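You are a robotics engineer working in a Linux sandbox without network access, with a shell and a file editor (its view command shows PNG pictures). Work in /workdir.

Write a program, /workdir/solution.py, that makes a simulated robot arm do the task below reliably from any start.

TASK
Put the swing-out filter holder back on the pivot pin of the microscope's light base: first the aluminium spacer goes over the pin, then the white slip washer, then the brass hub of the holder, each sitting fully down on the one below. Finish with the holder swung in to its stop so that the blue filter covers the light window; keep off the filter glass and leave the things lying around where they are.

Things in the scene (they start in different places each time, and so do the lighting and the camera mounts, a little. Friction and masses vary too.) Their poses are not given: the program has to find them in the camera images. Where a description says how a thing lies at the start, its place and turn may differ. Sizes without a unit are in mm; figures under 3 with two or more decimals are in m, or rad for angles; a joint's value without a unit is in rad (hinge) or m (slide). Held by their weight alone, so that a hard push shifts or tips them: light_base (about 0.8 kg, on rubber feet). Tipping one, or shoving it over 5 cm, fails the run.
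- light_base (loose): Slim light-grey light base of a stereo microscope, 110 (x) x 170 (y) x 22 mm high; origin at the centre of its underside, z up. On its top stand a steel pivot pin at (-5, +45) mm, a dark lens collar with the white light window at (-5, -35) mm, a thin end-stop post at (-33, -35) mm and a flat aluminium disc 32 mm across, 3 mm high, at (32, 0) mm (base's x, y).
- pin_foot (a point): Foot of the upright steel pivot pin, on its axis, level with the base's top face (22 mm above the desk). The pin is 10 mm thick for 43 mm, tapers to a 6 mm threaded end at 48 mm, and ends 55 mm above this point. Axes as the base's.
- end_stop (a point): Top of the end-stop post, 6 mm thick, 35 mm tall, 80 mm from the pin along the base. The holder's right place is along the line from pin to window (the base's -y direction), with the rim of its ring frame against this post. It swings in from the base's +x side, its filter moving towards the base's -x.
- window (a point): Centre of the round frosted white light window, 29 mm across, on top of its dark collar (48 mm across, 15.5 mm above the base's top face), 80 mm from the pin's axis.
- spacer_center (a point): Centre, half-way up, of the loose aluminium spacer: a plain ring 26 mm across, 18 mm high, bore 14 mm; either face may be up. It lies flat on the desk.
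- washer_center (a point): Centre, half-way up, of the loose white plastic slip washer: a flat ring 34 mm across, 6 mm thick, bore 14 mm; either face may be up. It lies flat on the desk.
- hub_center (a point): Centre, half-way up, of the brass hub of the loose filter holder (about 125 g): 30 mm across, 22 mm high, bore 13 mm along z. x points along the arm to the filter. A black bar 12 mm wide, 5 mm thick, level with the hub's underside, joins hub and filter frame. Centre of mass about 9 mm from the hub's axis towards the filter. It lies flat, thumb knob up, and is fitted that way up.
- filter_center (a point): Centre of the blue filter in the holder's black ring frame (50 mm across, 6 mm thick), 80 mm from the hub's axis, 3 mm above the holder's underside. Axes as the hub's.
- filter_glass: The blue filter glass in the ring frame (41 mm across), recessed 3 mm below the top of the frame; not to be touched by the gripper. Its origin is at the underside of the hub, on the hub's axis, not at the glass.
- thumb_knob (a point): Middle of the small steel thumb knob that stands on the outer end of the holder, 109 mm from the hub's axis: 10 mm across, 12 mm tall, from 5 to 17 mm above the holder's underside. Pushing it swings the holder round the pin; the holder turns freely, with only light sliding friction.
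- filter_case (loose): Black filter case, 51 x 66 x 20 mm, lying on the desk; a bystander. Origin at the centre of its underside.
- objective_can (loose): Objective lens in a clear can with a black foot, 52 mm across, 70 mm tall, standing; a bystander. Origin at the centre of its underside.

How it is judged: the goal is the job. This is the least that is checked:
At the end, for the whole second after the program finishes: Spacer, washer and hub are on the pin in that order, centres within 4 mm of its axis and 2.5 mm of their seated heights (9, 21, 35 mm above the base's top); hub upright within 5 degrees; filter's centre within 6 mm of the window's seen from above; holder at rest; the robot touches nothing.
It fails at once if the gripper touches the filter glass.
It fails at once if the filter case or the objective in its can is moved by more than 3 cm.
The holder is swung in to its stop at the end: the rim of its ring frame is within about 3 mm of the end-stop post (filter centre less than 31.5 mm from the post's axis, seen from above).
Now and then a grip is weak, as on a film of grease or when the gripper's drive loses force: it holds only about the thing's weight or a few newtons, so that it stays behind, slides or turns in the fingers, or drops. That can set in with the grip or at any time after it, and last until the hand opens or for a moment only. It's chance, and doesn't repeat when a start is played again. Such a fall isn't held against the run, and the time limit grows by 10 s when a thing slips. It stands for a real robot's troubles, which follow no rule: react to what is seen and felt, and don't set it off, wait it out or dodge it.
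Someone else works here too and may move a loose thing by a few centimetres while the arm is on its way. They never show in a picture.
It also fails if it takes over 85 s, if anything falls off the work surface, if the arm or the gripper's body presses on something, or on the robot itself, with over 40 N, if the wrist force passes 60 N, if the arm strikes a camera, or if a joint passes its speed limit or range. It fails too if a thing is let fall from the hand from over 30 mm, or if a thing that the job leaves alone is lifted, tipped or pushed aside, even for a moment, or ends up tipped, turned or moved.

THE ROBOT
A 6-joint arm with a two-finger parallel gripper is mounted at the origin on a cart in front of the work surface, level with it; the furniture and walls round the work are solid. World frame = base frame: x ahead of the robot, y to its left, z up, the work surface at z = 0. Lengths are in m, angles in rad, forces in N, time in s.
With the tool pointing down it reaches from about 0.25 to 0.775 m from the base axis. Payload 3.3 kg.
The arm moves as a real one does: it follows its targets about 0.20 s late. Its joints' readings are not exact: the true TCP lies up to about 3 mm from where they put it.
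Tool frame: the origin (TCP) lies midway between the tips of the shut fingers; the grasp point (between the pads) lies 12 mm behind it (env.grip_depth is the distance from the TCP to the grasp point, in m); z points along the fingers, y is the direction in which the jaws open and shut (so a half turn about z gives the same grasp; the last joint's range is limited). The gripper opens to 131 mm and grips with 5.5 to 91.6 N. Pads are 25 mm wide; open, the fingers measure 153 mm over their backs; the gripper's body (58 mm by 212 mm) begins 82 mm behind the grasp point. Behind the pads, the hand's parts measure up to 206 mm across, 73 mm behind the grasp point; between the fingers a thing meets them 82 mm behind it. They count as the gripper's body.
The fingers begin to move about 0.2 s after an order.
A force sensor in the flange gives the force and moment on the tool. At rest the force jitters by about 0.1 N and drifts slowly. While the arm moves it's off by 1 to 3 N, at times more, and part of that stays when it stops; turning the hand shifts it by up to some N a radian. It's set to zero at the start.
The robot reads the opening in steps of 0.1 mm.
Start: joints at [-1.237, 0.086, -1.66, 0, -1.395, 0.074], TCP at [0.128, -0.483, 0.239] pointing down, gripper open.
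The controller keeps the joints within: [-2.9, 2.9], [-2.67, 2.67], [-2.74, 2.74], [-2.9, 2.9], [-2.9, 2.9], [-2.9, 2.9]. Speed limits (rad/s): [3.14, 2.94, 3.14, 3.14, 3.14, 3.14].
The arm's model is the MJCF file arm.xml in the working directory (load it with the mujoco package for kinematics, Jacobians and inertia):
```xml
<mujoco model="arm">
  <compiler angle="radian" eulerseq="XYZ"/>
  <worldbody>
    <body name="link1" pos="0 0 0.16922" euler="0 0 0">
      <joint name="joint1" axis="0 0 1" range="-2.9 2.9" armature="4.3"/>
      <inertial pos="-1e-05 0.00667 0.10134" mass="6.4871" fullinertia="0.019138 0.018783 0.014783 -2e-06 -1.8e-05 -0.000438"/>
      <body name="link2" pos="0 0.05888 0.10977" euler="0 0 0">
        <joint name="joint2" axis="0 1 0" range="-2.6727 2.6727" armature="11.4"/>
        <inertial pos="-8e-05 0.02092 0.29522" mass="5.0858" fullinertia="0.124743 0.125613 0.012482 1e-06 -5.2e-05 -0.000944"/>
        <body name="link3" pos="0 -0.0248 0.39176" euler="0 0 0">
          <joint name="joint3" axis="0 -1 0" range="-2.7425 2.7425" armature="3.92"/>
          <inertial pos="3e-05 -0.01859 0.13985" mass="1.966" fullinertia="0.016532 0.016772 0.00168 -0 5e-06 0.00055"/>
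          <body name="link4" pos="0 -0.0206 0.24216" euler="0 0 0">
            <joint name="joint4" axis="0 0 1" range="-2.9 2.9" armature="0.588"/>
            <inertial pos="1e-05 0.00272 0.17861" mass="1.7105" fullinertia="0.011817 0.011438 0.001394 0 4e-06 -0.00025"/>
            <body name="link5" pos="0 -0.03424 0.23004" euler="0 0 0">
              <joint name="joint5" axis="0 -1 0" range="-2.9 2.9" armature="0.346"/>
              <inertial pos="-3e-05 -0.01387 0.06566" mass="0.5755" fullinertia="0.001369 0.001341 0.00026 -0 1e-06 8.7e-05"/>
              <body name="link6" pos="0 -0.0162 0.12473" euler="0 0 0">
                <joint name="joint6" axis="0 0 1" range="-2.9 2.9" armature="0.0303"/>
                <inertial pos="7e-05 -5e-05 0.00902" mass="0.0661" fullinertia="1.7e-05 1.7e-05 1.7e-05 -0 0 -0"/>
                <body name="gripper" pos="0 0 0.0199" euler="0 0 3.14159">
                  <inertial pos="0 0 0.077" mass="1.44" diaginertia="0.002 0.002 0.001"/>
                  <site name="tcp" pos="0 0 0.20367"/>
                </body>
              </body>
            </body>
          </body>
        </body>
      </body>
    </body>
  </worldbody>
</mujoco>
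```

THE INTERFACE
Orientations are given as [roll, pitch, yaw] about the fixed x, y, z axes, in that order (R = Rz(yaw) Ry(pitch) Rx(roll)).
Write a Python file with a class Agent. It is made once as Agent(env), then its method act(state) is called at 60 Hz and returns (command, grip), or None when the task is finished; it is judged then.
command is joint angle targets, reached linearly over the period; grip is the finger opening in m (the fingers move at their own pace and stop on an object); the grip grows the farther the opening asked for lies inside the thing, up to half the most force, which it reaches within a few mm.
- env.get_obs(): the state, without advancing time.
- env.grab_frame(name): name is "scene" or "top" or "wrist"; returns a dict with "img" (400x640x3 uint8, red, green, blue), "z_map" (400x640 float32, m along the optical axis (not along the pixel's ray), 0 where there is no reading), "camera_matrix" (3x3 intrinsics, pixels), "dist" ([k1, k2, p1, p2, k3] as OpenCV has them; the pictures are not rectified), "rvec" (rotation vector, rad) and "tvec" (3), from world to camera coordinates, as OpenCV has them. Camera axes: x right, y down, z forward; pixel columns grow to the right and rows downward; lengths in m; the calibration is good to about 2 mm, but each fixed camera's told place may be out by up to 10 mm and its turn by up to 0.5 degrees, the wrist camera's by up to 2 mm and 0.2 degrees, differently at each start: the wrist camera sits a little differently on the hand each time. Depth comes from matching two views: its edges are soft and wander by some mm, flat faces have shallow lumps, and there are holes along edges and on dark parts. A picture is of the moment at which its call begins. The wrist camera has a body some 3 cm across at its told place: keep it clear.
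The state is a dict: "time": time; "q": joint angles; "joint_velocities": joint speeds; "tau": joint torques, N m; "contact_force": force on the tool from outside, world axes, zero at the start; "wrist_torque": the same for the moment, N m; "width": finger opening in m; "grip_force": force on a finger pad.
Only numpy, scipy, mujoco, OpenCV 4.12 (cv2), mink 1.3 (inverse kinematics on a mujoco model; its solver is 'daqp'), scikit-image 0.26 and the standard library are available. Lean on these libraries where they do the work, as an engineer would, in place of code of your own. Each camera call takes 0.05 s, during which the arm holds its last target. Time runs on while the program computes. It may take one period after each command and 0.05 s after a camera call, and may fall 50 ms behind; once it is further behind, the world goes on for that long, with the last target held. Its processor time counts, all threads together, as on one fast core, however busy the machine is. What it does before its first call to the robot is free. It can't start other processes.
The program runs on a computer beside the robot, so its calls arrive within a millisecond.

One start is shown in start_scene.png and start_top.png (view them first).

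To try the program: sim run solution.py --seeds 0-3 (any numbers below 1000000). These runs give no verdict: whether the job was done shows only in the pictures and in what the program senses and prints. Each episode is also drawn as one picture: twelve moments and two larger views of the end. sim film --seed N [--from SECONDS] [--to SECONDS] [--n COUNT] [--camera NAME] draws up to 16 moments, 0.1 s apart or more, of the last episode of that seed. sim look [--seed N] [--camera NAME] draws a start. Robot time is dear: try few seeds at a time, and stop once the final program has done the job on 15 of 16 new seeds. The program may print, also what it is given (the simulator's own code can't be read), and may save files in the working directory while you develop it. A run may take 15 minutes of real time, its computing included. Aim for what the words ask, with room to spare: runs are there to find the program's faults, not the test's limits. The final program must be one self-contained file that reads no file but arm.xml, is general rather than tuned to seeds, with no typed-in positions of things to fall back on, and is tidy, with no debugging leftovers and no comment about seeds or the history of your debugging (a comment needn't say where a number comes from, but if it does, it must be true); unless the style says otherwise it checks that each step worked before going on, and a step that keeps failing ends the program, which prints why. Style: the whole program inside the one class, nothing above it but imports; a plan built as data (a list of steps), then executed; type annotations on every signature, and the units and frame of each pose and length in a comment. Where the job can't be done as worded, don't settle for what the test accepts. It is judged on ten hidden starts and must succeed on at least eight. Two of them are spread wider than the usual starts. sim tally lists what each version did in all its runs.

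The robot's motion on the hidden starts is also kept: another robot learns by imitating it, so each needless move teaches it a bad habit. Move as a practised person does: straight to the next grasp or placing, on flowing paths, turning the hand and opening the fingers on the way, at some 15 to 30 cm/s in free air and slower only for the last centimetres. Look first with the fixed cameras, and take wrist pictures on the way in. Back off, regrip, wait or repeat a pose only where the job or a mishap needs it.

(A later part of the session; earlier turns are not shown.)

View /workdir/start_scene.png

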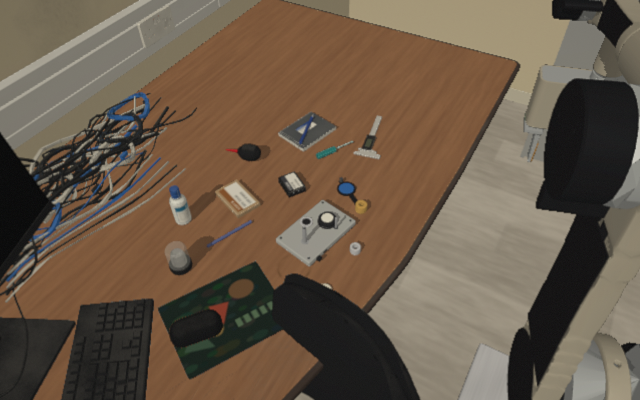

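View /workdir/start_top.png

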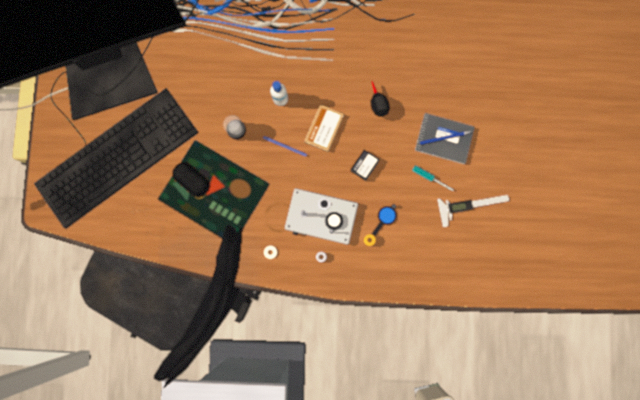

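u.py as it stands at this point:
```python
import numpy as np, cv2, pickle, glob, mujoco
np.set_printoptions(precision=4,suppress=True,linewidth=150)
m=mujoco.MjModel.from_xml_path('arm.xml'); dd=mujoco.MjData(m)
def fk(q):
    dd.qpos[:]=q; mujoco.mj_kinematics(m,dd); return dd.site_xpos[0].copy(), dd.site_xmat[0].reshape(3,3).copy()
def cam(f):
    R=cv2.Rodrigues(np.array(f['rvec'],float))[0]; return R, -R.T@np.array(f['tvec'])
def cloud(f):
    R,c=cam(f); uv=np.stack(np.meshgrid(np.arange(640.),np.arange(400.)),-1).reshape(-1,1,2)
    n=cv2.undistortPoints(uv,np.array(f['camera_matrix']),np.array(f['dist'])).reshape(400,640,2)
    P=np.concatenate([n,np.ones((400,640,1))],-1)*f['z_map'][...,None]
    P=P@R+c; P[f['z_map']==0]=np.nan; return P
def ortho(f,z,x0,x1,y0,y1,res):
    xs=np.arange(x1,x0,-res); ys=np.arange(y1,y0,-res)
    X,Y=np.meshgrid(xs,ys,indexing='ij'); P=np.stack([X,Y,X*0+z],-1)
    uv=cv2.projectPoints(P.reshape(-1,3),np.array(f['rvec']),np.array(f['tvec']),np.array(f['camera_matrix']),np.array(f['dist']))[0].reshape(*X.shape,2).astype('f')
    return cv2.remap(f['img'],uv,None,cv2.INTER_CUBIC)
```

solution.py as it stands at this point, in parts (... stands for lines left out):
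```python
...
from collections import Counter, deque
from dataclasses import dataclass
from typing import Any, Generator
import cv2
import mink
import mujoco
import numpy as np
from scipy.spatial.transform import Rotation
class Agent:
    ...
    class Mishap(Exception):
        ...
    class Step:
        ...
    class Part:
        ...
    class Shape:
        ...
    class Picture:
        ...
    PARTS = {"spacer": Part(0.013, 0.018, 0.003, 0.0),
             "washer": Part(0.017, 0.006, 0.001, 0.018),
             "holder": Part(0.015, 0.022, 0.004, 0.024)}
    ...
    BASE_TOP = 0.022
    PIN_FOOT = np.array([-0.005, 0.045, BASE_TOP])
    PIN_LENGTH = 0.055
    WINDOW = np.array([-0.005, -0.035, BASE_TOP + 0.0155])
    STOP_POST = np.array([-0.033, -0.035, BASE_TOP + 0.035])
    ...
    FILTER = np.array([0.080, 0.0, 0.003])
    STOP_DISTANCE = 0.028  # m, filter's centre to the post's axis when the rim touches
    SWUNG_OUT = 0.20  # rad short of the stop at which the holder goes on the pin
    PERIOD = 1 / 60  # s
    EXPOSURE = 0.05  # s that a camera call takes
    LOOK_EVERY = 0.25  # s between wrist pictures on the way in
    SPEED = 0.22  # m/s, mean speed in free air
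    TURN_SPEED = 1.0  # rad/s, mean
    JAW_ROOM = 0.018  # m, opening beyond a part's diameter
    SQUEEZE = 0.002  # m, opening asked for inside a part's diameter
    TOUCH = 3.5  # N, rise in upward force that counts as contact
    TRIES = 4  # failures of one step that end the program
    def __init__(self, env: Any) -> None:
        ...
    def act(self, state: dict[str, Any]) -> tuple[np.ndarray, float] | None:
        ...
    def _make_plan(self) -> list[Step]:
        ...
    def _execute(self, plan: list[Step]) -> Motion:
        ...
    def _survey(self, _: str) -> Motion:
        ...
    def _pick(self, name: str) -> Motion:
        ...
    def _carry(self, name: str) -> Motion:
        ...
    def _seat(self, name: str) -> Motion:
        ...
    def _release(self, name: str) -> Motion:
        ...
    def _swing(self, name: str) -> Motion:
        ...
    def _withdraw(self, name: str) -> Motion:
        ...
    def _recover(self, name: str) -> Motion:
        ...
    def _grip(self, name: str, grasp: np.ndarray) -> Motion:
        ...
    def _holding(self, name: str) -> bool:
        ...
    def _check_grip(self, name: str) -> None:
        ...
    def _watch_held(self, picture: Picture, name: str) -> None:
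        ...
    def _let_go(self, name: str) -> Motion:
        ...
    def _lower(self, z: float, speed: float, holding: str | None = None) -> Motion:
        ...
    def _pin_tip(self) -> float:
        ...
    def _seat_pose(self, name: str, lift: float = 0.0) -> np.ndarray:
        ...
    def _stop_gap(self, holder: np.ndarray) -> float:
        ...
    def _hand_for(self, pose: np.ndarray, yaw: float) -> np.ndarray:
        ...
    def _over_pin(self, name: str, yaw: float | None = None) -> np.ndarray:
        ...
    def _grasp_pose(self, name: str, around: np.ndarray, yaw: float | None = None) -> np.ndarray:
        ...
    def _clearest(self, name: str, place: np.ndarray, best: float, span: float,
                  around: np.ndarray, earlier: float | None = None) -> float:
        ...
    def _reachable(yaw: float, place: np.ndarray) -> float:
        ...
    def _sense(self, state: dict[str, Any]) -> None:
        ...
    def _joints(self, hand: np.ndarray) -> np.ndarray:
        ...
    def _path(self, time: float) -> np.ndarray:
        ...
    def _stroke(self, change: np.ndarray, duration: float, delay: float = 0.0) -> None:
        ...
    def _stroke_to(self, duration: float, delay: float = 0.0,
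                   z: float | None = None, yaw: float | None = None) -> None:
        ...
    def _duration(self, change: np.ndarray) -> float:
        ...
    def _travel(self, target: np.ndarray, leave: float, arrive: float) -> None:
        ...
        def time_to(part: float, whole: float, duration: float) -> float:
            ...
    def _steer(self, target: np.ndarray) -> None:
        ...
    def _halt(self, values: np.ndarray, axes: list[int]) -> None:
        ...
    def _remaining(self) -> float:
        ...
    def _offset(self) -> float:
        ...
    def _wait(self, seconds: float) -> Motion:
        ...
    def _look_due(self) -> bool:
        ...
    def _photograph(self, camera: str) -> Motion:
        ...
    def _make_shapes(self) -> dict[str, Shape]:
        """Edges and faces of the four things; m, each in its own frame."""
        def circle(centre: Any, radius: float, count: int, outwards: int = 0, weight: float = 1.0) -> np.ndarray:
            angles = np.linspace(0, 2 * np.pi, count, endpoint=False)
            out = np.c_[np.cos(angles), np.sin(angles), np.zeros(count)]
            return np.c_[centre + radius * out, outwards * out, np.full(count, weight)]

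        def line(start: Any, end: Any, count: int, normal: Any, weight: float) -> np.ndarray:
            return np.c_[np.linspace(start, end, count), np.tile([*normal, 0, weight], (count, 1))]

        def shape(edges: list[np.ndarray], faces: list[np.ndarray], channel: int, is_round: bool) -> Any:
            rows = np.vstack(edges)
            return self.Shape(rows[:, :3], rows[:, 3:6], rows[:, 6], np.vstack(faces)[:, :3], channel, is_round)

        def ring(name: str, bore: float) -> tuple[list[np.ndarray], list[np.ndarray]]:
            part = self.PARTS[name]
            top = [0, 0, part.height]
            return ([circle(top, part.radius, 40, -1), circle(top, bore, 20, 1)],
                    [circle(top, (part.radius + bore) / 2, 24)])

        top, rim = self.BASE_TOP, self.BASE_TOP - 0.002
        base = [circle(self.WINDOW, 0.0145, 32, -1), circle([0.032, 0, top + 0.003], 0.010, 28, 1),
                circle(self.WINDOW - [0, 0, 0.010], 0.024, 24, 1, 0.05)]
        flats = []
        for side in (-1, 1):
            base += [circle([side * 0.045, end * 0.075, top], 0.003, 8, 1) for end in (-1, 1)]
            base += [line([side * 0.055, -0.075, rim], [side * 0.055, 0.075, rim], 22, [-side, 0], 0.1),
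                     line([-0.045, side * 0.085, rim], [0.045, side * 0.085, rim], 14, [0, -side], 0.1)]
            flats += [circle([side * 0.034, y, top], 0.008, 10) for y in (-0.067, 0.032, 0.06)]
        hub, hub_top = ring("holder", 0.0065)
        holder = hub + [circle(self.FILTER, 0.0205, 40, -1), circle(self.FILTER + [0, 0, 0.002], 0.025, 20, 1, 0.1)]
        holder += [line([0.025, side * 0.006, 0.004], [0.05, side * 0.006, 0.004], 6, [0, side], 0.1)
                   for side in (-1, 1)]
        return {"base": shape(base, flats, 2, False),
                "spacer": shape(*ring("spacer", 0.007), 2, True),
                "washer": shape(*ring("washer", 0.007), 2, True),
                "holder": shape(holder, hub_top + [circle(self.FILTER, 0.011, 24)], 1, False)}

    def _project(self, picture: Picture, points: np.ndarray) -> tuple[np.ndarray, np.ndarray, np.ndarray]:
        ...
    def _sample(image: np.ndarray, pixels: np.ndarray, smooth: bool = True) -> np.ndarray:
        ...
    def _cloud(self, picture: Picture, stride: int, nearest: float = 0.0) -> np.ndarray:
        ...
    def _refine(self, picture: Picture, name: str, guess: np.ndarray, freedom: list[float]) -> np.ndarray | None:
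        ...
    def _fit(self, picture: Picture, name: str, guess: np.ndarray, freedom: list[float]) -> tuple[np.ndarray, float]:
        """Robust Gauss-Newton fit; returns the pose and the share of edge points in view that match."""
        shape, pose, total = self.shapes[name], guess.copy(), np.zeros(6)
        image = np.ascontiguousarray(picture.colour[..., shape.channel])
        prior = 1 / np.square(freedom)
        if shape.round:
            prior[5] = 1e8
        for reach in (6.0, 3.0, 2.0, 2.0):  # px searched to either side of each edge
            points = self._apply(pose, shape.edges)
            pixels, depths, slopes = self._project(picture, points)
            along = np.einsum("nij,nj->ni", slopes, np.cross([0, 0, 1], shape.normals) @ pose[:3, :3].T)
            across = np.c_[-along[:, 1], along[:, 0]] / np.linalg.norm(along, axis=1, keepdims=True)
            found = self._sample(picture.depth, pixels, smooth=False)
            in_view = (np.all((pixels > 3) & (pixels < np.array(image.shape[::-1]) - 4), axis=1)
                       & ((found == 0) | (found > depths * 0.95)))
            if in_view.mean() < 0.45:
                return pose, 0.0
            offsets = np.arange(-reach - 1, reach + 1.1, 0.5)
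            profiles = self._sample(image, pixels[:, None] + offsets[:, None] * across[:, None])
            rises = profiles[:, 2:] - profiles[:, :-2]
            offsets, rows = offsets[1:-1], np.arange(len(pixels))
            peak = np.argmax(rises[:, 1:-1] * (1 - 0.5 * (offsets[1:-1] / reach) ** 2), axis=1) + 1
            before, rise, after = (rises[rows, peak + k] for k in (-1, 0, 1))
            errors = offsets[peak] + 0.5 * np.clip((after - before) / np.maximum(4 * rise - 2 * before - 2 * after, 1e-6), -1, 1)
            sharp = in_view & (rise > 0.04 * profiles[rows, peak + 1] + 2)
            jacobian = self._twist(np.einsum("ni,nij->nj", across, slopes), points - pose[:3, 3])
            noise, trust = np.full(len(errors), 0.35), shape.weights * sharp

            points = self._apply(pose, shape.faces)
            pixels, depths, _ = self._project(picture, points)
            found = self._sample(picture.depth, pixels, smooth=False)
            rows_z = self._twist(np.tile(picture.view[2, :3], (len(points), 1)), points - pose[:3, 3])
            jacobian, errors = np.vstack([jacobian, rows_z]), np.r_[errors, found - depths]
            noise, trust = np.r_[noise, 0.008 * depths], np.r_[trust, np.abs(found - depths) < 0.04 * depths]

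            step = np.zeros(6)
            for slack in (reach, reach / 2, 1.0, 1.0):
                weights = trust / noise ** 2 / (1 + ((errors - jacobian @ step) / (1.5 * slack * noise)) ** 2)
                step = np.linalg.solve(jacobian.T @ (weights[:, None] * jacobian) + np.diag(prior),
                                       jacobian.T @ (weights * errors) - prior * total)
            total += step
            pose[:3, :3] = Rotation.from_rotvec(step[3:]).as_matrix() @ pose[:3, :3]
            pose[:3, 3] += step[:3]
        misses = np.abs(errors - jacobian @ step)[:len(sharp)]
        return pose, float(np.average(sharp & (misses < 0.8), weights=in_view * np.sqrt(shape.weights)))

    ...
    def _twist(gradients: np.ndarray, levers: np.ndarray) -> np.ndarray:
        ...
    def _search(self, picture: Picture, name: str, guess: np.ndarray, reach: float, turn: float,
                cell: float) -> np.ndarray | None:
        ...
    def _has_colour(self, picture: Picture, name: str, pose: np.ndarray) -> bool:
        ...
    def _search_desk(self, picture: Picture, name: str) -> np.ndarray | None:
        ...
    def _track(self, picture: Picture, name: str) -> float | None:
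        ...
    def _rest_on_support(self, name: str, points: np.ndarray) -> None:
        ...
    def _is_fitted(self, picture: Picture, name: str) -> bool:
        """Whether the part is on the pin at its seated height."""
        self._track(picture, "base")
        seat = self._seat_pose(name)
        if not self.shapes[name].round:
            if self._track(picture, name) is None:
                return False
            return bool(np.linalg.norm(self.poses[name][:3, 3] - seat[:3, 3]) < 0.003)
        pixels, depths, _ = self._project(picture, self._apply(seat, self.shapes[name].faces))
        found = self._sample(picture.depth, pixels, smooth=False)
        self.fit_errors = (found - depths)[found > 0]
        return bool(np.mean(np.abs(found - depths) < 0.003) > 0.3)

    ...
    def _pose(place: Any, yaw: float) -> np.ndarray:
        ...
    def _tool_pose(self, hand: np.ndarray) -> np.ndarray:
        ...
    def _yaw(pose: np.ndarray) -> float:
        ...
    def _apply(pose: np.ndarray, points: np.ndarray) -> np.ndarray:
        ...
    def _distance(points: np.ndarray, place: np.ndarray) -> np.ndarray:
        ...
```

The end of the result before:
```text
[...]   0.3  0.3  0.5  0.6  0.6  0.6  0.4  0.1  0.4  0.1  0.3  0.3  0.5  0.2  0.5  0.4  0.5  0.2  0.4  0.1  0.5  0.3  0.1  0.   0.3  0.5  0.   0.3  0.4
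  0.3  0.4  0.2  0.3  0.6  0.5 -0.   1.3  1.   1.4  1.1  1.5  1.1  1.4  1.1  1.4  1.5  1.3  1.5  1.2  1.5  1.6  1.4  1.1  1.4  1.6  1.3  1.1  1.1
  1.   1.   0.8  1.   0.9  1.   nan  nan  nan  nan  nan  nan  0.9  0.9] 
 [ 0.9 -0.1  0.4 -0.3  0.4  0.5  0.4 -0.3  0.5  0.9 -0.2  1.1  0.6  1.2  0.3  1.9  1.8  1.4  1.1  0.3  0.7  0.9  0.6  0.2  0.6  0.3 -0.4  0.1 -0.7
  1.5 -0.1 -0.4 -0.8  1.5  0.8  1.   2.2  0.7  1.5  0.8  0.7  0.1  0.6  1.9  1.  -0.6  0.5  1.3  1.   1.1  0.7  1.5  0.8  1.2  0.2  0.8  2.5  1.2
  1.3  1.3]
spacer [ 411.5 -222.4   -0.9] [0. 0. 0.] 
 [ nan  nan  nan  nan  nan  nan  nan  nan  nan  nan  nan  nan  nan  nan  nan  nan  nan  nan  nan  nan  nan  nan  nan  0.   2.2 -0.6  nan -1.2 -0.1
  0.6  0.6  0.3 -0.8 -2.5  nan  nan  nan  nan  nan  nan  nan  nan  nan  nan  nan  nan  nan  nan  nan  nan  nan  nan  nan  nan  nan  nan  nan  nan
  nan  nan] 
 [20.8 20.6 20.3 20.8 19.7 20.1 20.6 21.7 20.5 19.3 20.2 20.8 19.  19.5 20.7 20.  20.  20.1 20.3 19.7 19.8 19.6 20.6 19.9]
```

```bash
cd /workdir; python3 - <<'E'
s=open('solution.py').read()
s=s.replace("circle(top, part.radius, 40, -1)","circle(top, part.radius - 0.0003, 40, -1)")
s=s.replace("top + 0.003], 0.010, 28","top + 0.003], 0.0103, 28")
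s=s.replace("holder = hub + [circle(self.FILTER, 0.0205, 40, -1), circle(self.FILTER + [0, 0, 0.002], 0.025, 20, 1, 0.1)]","glass = self.FILTER + [0, 0, 0.0015]  # between the glass and the frame's top, which both make its edge\n        holder = hub + [circle(glass, 0.020, 40, -1), circle(glass, 0.025, 20, 1, 0.1)]")
s=s.replace("circle(self.FILTER, 0.011, 24)","circle(self.FILTER + [0, 0, 0.001], 0.011, 24)")
s=s.replace("side * 0.055","side * 0.0545").replace("side * 0.085","side * 0.0845").replace("misses < 0.8","misses < 1.0")
open('solution.py','w').write(s)
E
cat > hook.py <<'E'

import pickle as _pk, time as _tm, sys as _sys
_Base=Agent
def _show(p):
    if p is None: return 'None'
    return f"{(p[:3,3]*1000).round(1)} {Rotation.from_matrix(p[:3,:3]).as_euler('xyz',degrees=True).round(1)}"
class Agent(_Base):
    def __init__(s,env):
        s.L=[]; s.F=[]; s.E=[]; s.stepname=''
        _Base.__init__(s,env)
        for n in ('survey','pick','carry','seat','release','swing','withdraw','recover','grip','set_down'):
            if hasattr(s,'_'+n): s._wrap(n)
    def ev(s,*a): s.E.append(f"{s.state['time']:.2f} "+' '.join(str(x) for x in a))
    def _wrap(s,n):
        f=getattr(s,'_'+n)
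        def g(*a,**k):
            s.ev('==',n,a[0] if a else '',(s.hand*1000).round(1),'w',s.state['width'],round(s.state['grip_force'],1)); s.stepname=n
            try: return (yield from f(*a,**k))
            except s.Mishap as e: s.ev('!!',e); raise
        setattr(s,'_'+n,g)
    def _photograph(s,c):
        p=yield from _Base._photograph(s,c)
        s.F.append(dict(t=s.state['time'],cam=c,img=p.colour.astype(np.uint8),depth=p.depth,matrix=p.matrix,dist=p.dist,view=p.view,tool=p.tool,poses={k:v.copy() for k,v in s.poses.items()},held=s.held.copy(),step=s.stepname))
        return p
    def _fit(s,pic,name,guess,fr):
        p,m=_Base._fit(s,pic,name,guess,fr)
        if m>0.3: s.ev('   f%d'%(len(s.F)-1),name,round(m,2),_show(p),'| tool',(np.linalg.inv(pic.tool)@p)[:3,3].round(4)*1000, ('| pin',(s._apply(p,s.PIN_FOOT+[0,0,.055])*1000).round(1)) if name=='base' else '')
        return p,m
    def _lower(s,*a,**k):
        r=yield from _Base._lower(s,*a,**k); s.ev('  lower',round(a[0]*1000,1),r,(s.hand*1000).round(1),(s.goal*1000).round(1)); return r
    def _is_fitted(s,p,n):
        r=_Base._is_fitted(s,p,n); s.ev('  fitted',r,np.sort(getattr(s,'fit_errors',[0])*1000).round(0)[::2] if n!='holder' else ''); return r
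    def act(s,st):
        r=_Base.act(s,st)
        s.L.append(np.r_[st['time'],s.hand,s._path(s.clock),st['contact_force'],st['wrist_torque'],st['width'],s.opening,st['grip_force'],s.clock])
        if r is None or (st['time']>84 and not hasattr(s,'sv')):
            s.sv=1; n=f"/workdir/data/r{_tm.time_ns()%10**12}"; _pk.dump((np.array(s.L),s.F),open(n+'.pkl','wb')); open(n+'.txt','w').write('\n'.join(s.E)+'\n'); print(n)
        return r
E
cat > go.sh <<'E'
cat solution.py hook.py > dev.py; sim run dev.py --seeds $1 | tee last.txt
E
bash go.sh 2; cat $(grep -o '/workdir/data/r[0-9]*' last.txt).txt
```

```text
seed 2: ran (23.82 s, 0.18 s of it while the program computed)
  peaks (forces smoothed over 0.04 s; joint_speed as a share of its limit): {'wrist_N': 4.29, 'joint_speed': 0.57}; upsets: ['spacer was moved 19 mm at 1.6 s']
  printed:
    Rim 0.9 mm from the stop, filter 1.1 mm from the window's centre.
    22.4 s: done.
    /workdir/data/r393880067051
seed 2 drawn, picture: /workdir/pics/film_10_2.png
1 run
0.00 == survey base [  128.4  -483.    238.1 -1311. ] w 0.131145 0.0
0.02    f0 base 0.99 [ 632.9 -187.6    6.5] [  0.   -0.  -14.1] | tool [-155.7 -563.4  231.7] ('| pin', array([ 638.9, -142.8,   83.6]))
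0.02    f0 spacer 1.0 [ 411.5 -222.3   -1.5] [ 0.  0. -0.] | tool [-179.  -340.6  239.7] 
0.02    f0 washer 0.97 [ 451.7 -114.     4.2] [ 0. -0. -0.] | tool [-273.4 -407.2  234.1] 
0.02    f0 holder 0.99 [ 514.1 -386.3   -0. ] [  0.   -0.2 -27.1] | tool [   5.9 -397.6  238.1] 
0.02 == pick spacer [  128.4  -483.    238.1 -1311. ] w 0.131145 0.0
1.84    f2 spacer 1.0 [ 418.6 -230.1   -3.1] [-0.  0.  0.] | tool [-45.7 -45.6 120. ] 
2.17    f3 spacer 1.0 [ 418.2 -230.4   -3.6] [-0.1  0.1 -0. ] | tool [ -5.3 -13.3  67.5] 
2.24 == grip spacer [  408.   -230.3    55.  -1805.9] w 0.043995 0.0
3.27   lower 0.2 False [ 4.1840e+02 -2.3050e+02  1.2000e+00 -1.8173e+03] [ 4.1820e+02 -2.3040e+02  2.0000e-01 -1.8172e+03]
3.67    f4 spacer 0.94 [ 417.1 -230.5   -2.8] [-0.1  0.1 -0. ] | tool [0.3 1.2 3.2] 
3.67 == carry spacer [ 4.1830e+02 -2.3050e+02  4.0000e-01 -1.8173e+03] w 0.024885 16.9
4.01    f5 spacer 0.94 [ 4.143e+02 -2.291e+02  4.000e-01] [-0.4  0.8 -0. ] | tool [0.4 1.2 3.4] 
4.34    f6 spacer 0.95 [ 441.9 -219.6   58. ] [-0.5  0.7 -0.1] | tool [0.3 1.2 3.4] 
4.67    f7 spacer 0.96 [ 515.3 -192.6   93. ] [-0.8  0.2 -0. ] | tool [0.3 1.2 3.6] 
4.67    f7 base 0.86 [ 623.3 -186.2   -2.1] [  0.2   0.  -14. ] | tool [ -32.2 -101.5   99.1] ('| pin', array([ 629.4, -141.6,   75.1]))
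5.01    f8 spacer 0.67 [ 590.8 -160.6   91.7] [-0.5  0.2  0. ] | tool [0.3 1.3 2.8] 
5.01    f8 base 0.98 [ 623.  -186.6   -2.1] [ -0.    0.1 -14. ] | tool [ 17.7 -36.   96.8] ('| pin', array([ 629.2, -141.7,   74.9]))
5.34    f9 spacer 0.82 [ 625.  -143.4   85.1] [-0.9  0.5  0. ] | tool [0.3 1.2 3.6] 
5.34    f9 base 0.98 [ 622.6 -186.8   -1.9] [  0.1   0.2 -14. ] | tool [43.  -6.9 90.6] ('| pin', array([ 628.9, -142.1,   75.2]))
5.56 == seat spacer [  629.4  -142.1    88.5 -1817.5] w 0.024675000000000002 30.3
7.39   lower 22.4 False [  630.2  -141.9    23.3 -1817.2] [  630.2  -142.1    22.4 -1817.2]
7.39 == release spacer [  630.2  -141.9    23.3 -1817.2] w 0.024675000000000002 30.3
7.88    f10 base 0.95 [ 622.6 -187.1   -1.8] [  0.1   0.2 -14. ] | tool [45.7 -4.  24.7] ('| pin', array([ 628.8, -142.4,   75.3]))
7.88   fitted True [-29. -28.  -6.  -0.   0.   0.   1.   1.   1.   1.   1.   1.]
7.88 == pick washer [  629.9  -141.9    22.8 -1817.2] w 0.04389 0.0
8.44    f11 washer 1.0 [ 439.7 -113.7   -2. ] [-0.1  0.1  0. ] | tool [ 17.  166.3  96.8] 
8.76    f12 washer 1.0 [ 439.7 -113.8   -2.3] [-0.  0.  0.] | tool [10.7 91.4 97.8] 
9.07    f13 washer 1.0 [ 440.1 -113.9   -2.8] [-0.1  0.   0. ] | tool [ 4.1 19.2 65.4] 
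9.14 == grip washer [  451.8  -113.4    53.5 -1811.1] w 0.051975 0.0
9.99   lower -1.5 False [ 4.402e+02 -1.139e+02 -6.000e-01 -1.815e+03] [ 4.4010e+02 -1.1390e+02 -1.5000e+00 -1.8149e+03]
10.38    f14 washer 0.96 [ 438.9 -113.9   -2.5] [-0.1  0.   0. ] | tool [0.3 1.2 1.2] 
10.38 == carry washer [ 4.4020e+02 -1.1390e+02 -1.4000e+00 -1.8149e+03] w 0.03318 8.4
10.69    f15 washer 0.96 [ 4.365e+02 -1.136e+02 -2.000e-01] [-0.5  0.6  0. ] | tool [0.3 1.3 1.3] 
11.01    f16 washer 0.96 [ 461.8 -118.    52.1] [-0.7  0.5  0. ] | tool [0.3 1.2 1.2] 
11.32    f17 washer 0.95 [ 533.8 -130.5   84.9] [-1.   0.1 -0.1] | tool [0.3 1.2 1.2] 
11.32    f17 base 0.9 [ 623.5 -187.1   -2.6] [  0.    0.1 -13.9] | tool [ 33.4 -99.2  89.3] ('| pin', array([ 629.6, -142.3,   74.4]))
11.64    f18 washer 0.7 [ 603.4 -142.2   85.6] [-1.4  0.3 -0.2] | tool [0.3 1.3 1.1] 
11.64    f18 base 0.94 [ 623.1 -187.1   -2.2] [ -0.    0.1 -14. ] | tool [ 38.9 -28.6  88.9] ('| pin', array([ 629.4, -142.2,   74.8]))
11.94 == seat washer [  627.5  -144.2    85.8 -1817.7] w 0.03255 21.5
13.43   lower 38.0 False [  630.6  -142.2    38.9 -1814.8] [  630.6  -142.2    38.  -1814.9]
13.43 == release washer [  630.6  -142.2    38.9 -1814.8] w 0.03255 21.5
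13.89    f19 base 0.97 [ 622.6 -187.1   -1.9] [  0.    0.2 -14. ] | tool [45.5 -2.9 40. ] ('| pin', array([ 628.9, -142.3,   75.2]))
13.89   fitted True [-32. -27.  -2.  -0.  -0.  -0.  -0.   0.   0.   1.   1.   1.]
13.89 == pick holder [  630.7  -142.2    38.1 -1814.8] w 0.05187 0.0
14.93    f20 holder 0.96 [ 502.2 -387.2   -3.8] [  0.1  -0.  -26. ] | tool [ 99.8 123.4 101.8] 
15.24    f21 holder 0.96 [ 501.7 -387.4   -3.3] [  0.   -0.3 -26.5] | tool [ 16.3  77.2 101.2] 
15.56    f22 holder 0.99 [ 501.5 -387.3   -3.6] [ -0.1  -0.1 -26.6] | tool [-4.2 18.6 73.4] 
15.64 == grip holder [ 509.9 -379.8   60.6 -500.9] w 0.047985 0.0
16.73   lower 1.1 False [ 501.5 -387.3    2.  -464.6] [ 501.5 -387.3    1.1 -464.7]
17.14    f23 holder 0.87 [ 501.3 -388.6   -2.9] [ -0.1  -0.1 -25.7] | tool [0.4 1.2 4.2] 
17.14 == carry holder [ 501.5 -387.4    1.3 -464.6] w 0.028665 18.0
17.48    f24 holder 0.83 [ 4.993e+02 -3.873e+02 -4.000e-01] [ -0.1   0.1 -25.7] | tool [0.4 1.2 4.3] 
17.81    f25 holder 0.87 [ 511.3 -366.9   57.4] [ -0.5  -0.4 -32.8] | tool [0.4 1.2 4.5] 
18.14    f26 holder 0.9 [ 547.4 -301.9   83.3] [ -0.5  -0.5 -50.7] | tool [0.4 1.2 4.5] 
18.48    f27 holder 0.79 [ 589.7 -220.5   88.4] [ -0.1  -0.2 -72.5] | tool [0.4 1.2 3.7] 
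18.48    f27 base 0.9 [ 622.  -186.3   -2.4] [ -0.1   0.5 -14.4] | tool [-23.5 -39.1  94.7] ('| pin', array([ 629. , -141.5,   74.5]))
18.81    f28 holder 0.81 [ 620.3 -160.8   87.2] [  0.4  -0.4 -88.4] | tool [0.4 1.3 4.3] 
18.81    f28 base 0.96 [ 622.1 -186.8   -1.9] [ -0.2  -0.1 -14.1] | tool [26.4  0.3 93.4] ('| pin', array([ 628.1, -141.7,   75. ]))
19.07 == seat holder [  628.8  -145.1    90.9 -1630.1] w 0.028560000000000002 25.9
20.44   lower 47.1 False [  629.3  -141.4    48.1 -1634.2] [  629.3  -141.4    47.1 -1634.3]
20.44 == swing holder [  629.3  -141.4    48.1 -1634.2] w 0.028560000000000002 25.9
21.56    f29 base 0.99 [ 622.6 -187.1   -1.9] [  0.1   0.1 -13.9] | tool [46.  -4.5 49.1] ('| pin', array([ 628.6, -142.4,   75.2]))
21.56    f29 holder 0.79 [ 628.7 -141.7   43.9] [-2.000e-01 -1.000e-01 -1.032e+02] | tool [0.5 0.9 3.4] 
21.56   fitted True 
21.56 == withdraw holder [  629.7  -141.5    47.2 -1825.1] w 0.03654 0.0
22.39    f30 base 0.69 [ 622.5 -186.9   -2.2] [ -0.1   0.1 -14. ] | tool [ 45.8  -3.7 114.5] ('| pin', array([ 628.7, -142. ,   74.8]))
22.39    f30 holder 0.77 [ 628.9 -141.5   43.5] [-0.000e+00 -1.000e-01 -1.035e+02] | tool [ 0.3  1.2 68.8] 
22.39   fitted True
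```

View /workdir/pics/film_10_2.png

```bash
cd /workdir; cat > v.py <<'E'
import sys; from u import *
L,F=pickle.load(open(sys.argv[1]+'.pkl','rb'))
ids=[int(x) for x in sys.argv[2].split(',')]
ims=[]
for i in ids:
    im=F[i]['img'].copy()
    if F[i]['cam']=='wrist': im=cv2.resize(im[:310,60:560],(640,400))
    cv2.putText(im,f"f{i} {F[i]['t']:.1f}",(5,390),0,.8,(0,255,0),2); ims.append(im)
ims+=[ims[0]*0]*(-len(ims)%3)
cv2.imwrite('m.png',np.vstack([np.hstack(ims[i:i+3]) for i in range(0,len(ims),3)])[...,::-1])
E
cat > p.py <<'E'
import sys; from u import *
L,F=pickle.load(open(sys.argv[1]+'.pkl','rb'))
t0,t1=(float(x) for x in sys.argv[2:4]) if len(sys.argv)>2 else (0,99)
L=L[(L[:,0]>t0)&(L[:,0]<t1)]; t=L[:,0]
v=np.linalg.norm(np.gradient(L[:,1:4],t,axis=0),axis=1)
P=[('speed',[v],0,.45),('z',[L[:,3],L[:,7]],-.005,.15),('F',L[:,9:12].T,-8,12),('M',L[:,12:15].T,-.2,.2),('w',L[:,15:17].T,.02,.055),('grip',[L[:,17]],0,45)]
W,H=1800,190; im=np.full((H*len(P),W,3),255,np.uint8); X=lambda t:(t-L[0,0])/(L[-1,0]-L[0,0])*(W-1)
for k in range(int(t[0])+1,int(t[-1])+1): cv2.line(im,(int(X(k)),0),(int(X(k)),9999),(220,220,220)); cv2.putText(im,str(k),(int(X(k)),12),0,.4,(0,0,0))
for i,(n,ys,a,b) in enumerate(P):
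    cv2.putText(im,f'{n} {a}..{b}',(5,i*H+28),0,.5,(0,0,0)); cv2.line(im,(0,i*H+H-1),(W,i*H+H-1),(0,0,0))
    for y,c in zip(ys,[(0,0,220),(0,150,0),(220,0,0)]): cv2.polylines(im,[np.c_[X(t),i*H+H*(1-np.clip((y-a)/(b-a),0,1))].astype(np.int32)],False,c)
cv2.imwrite('h.png',im)
E
python3 v.py data/r393880067051 4,9,10,14,18,19,23,28,29; python3 p.py data/r393880067051
```

View /workdir/m.png

View /workdir/h.png

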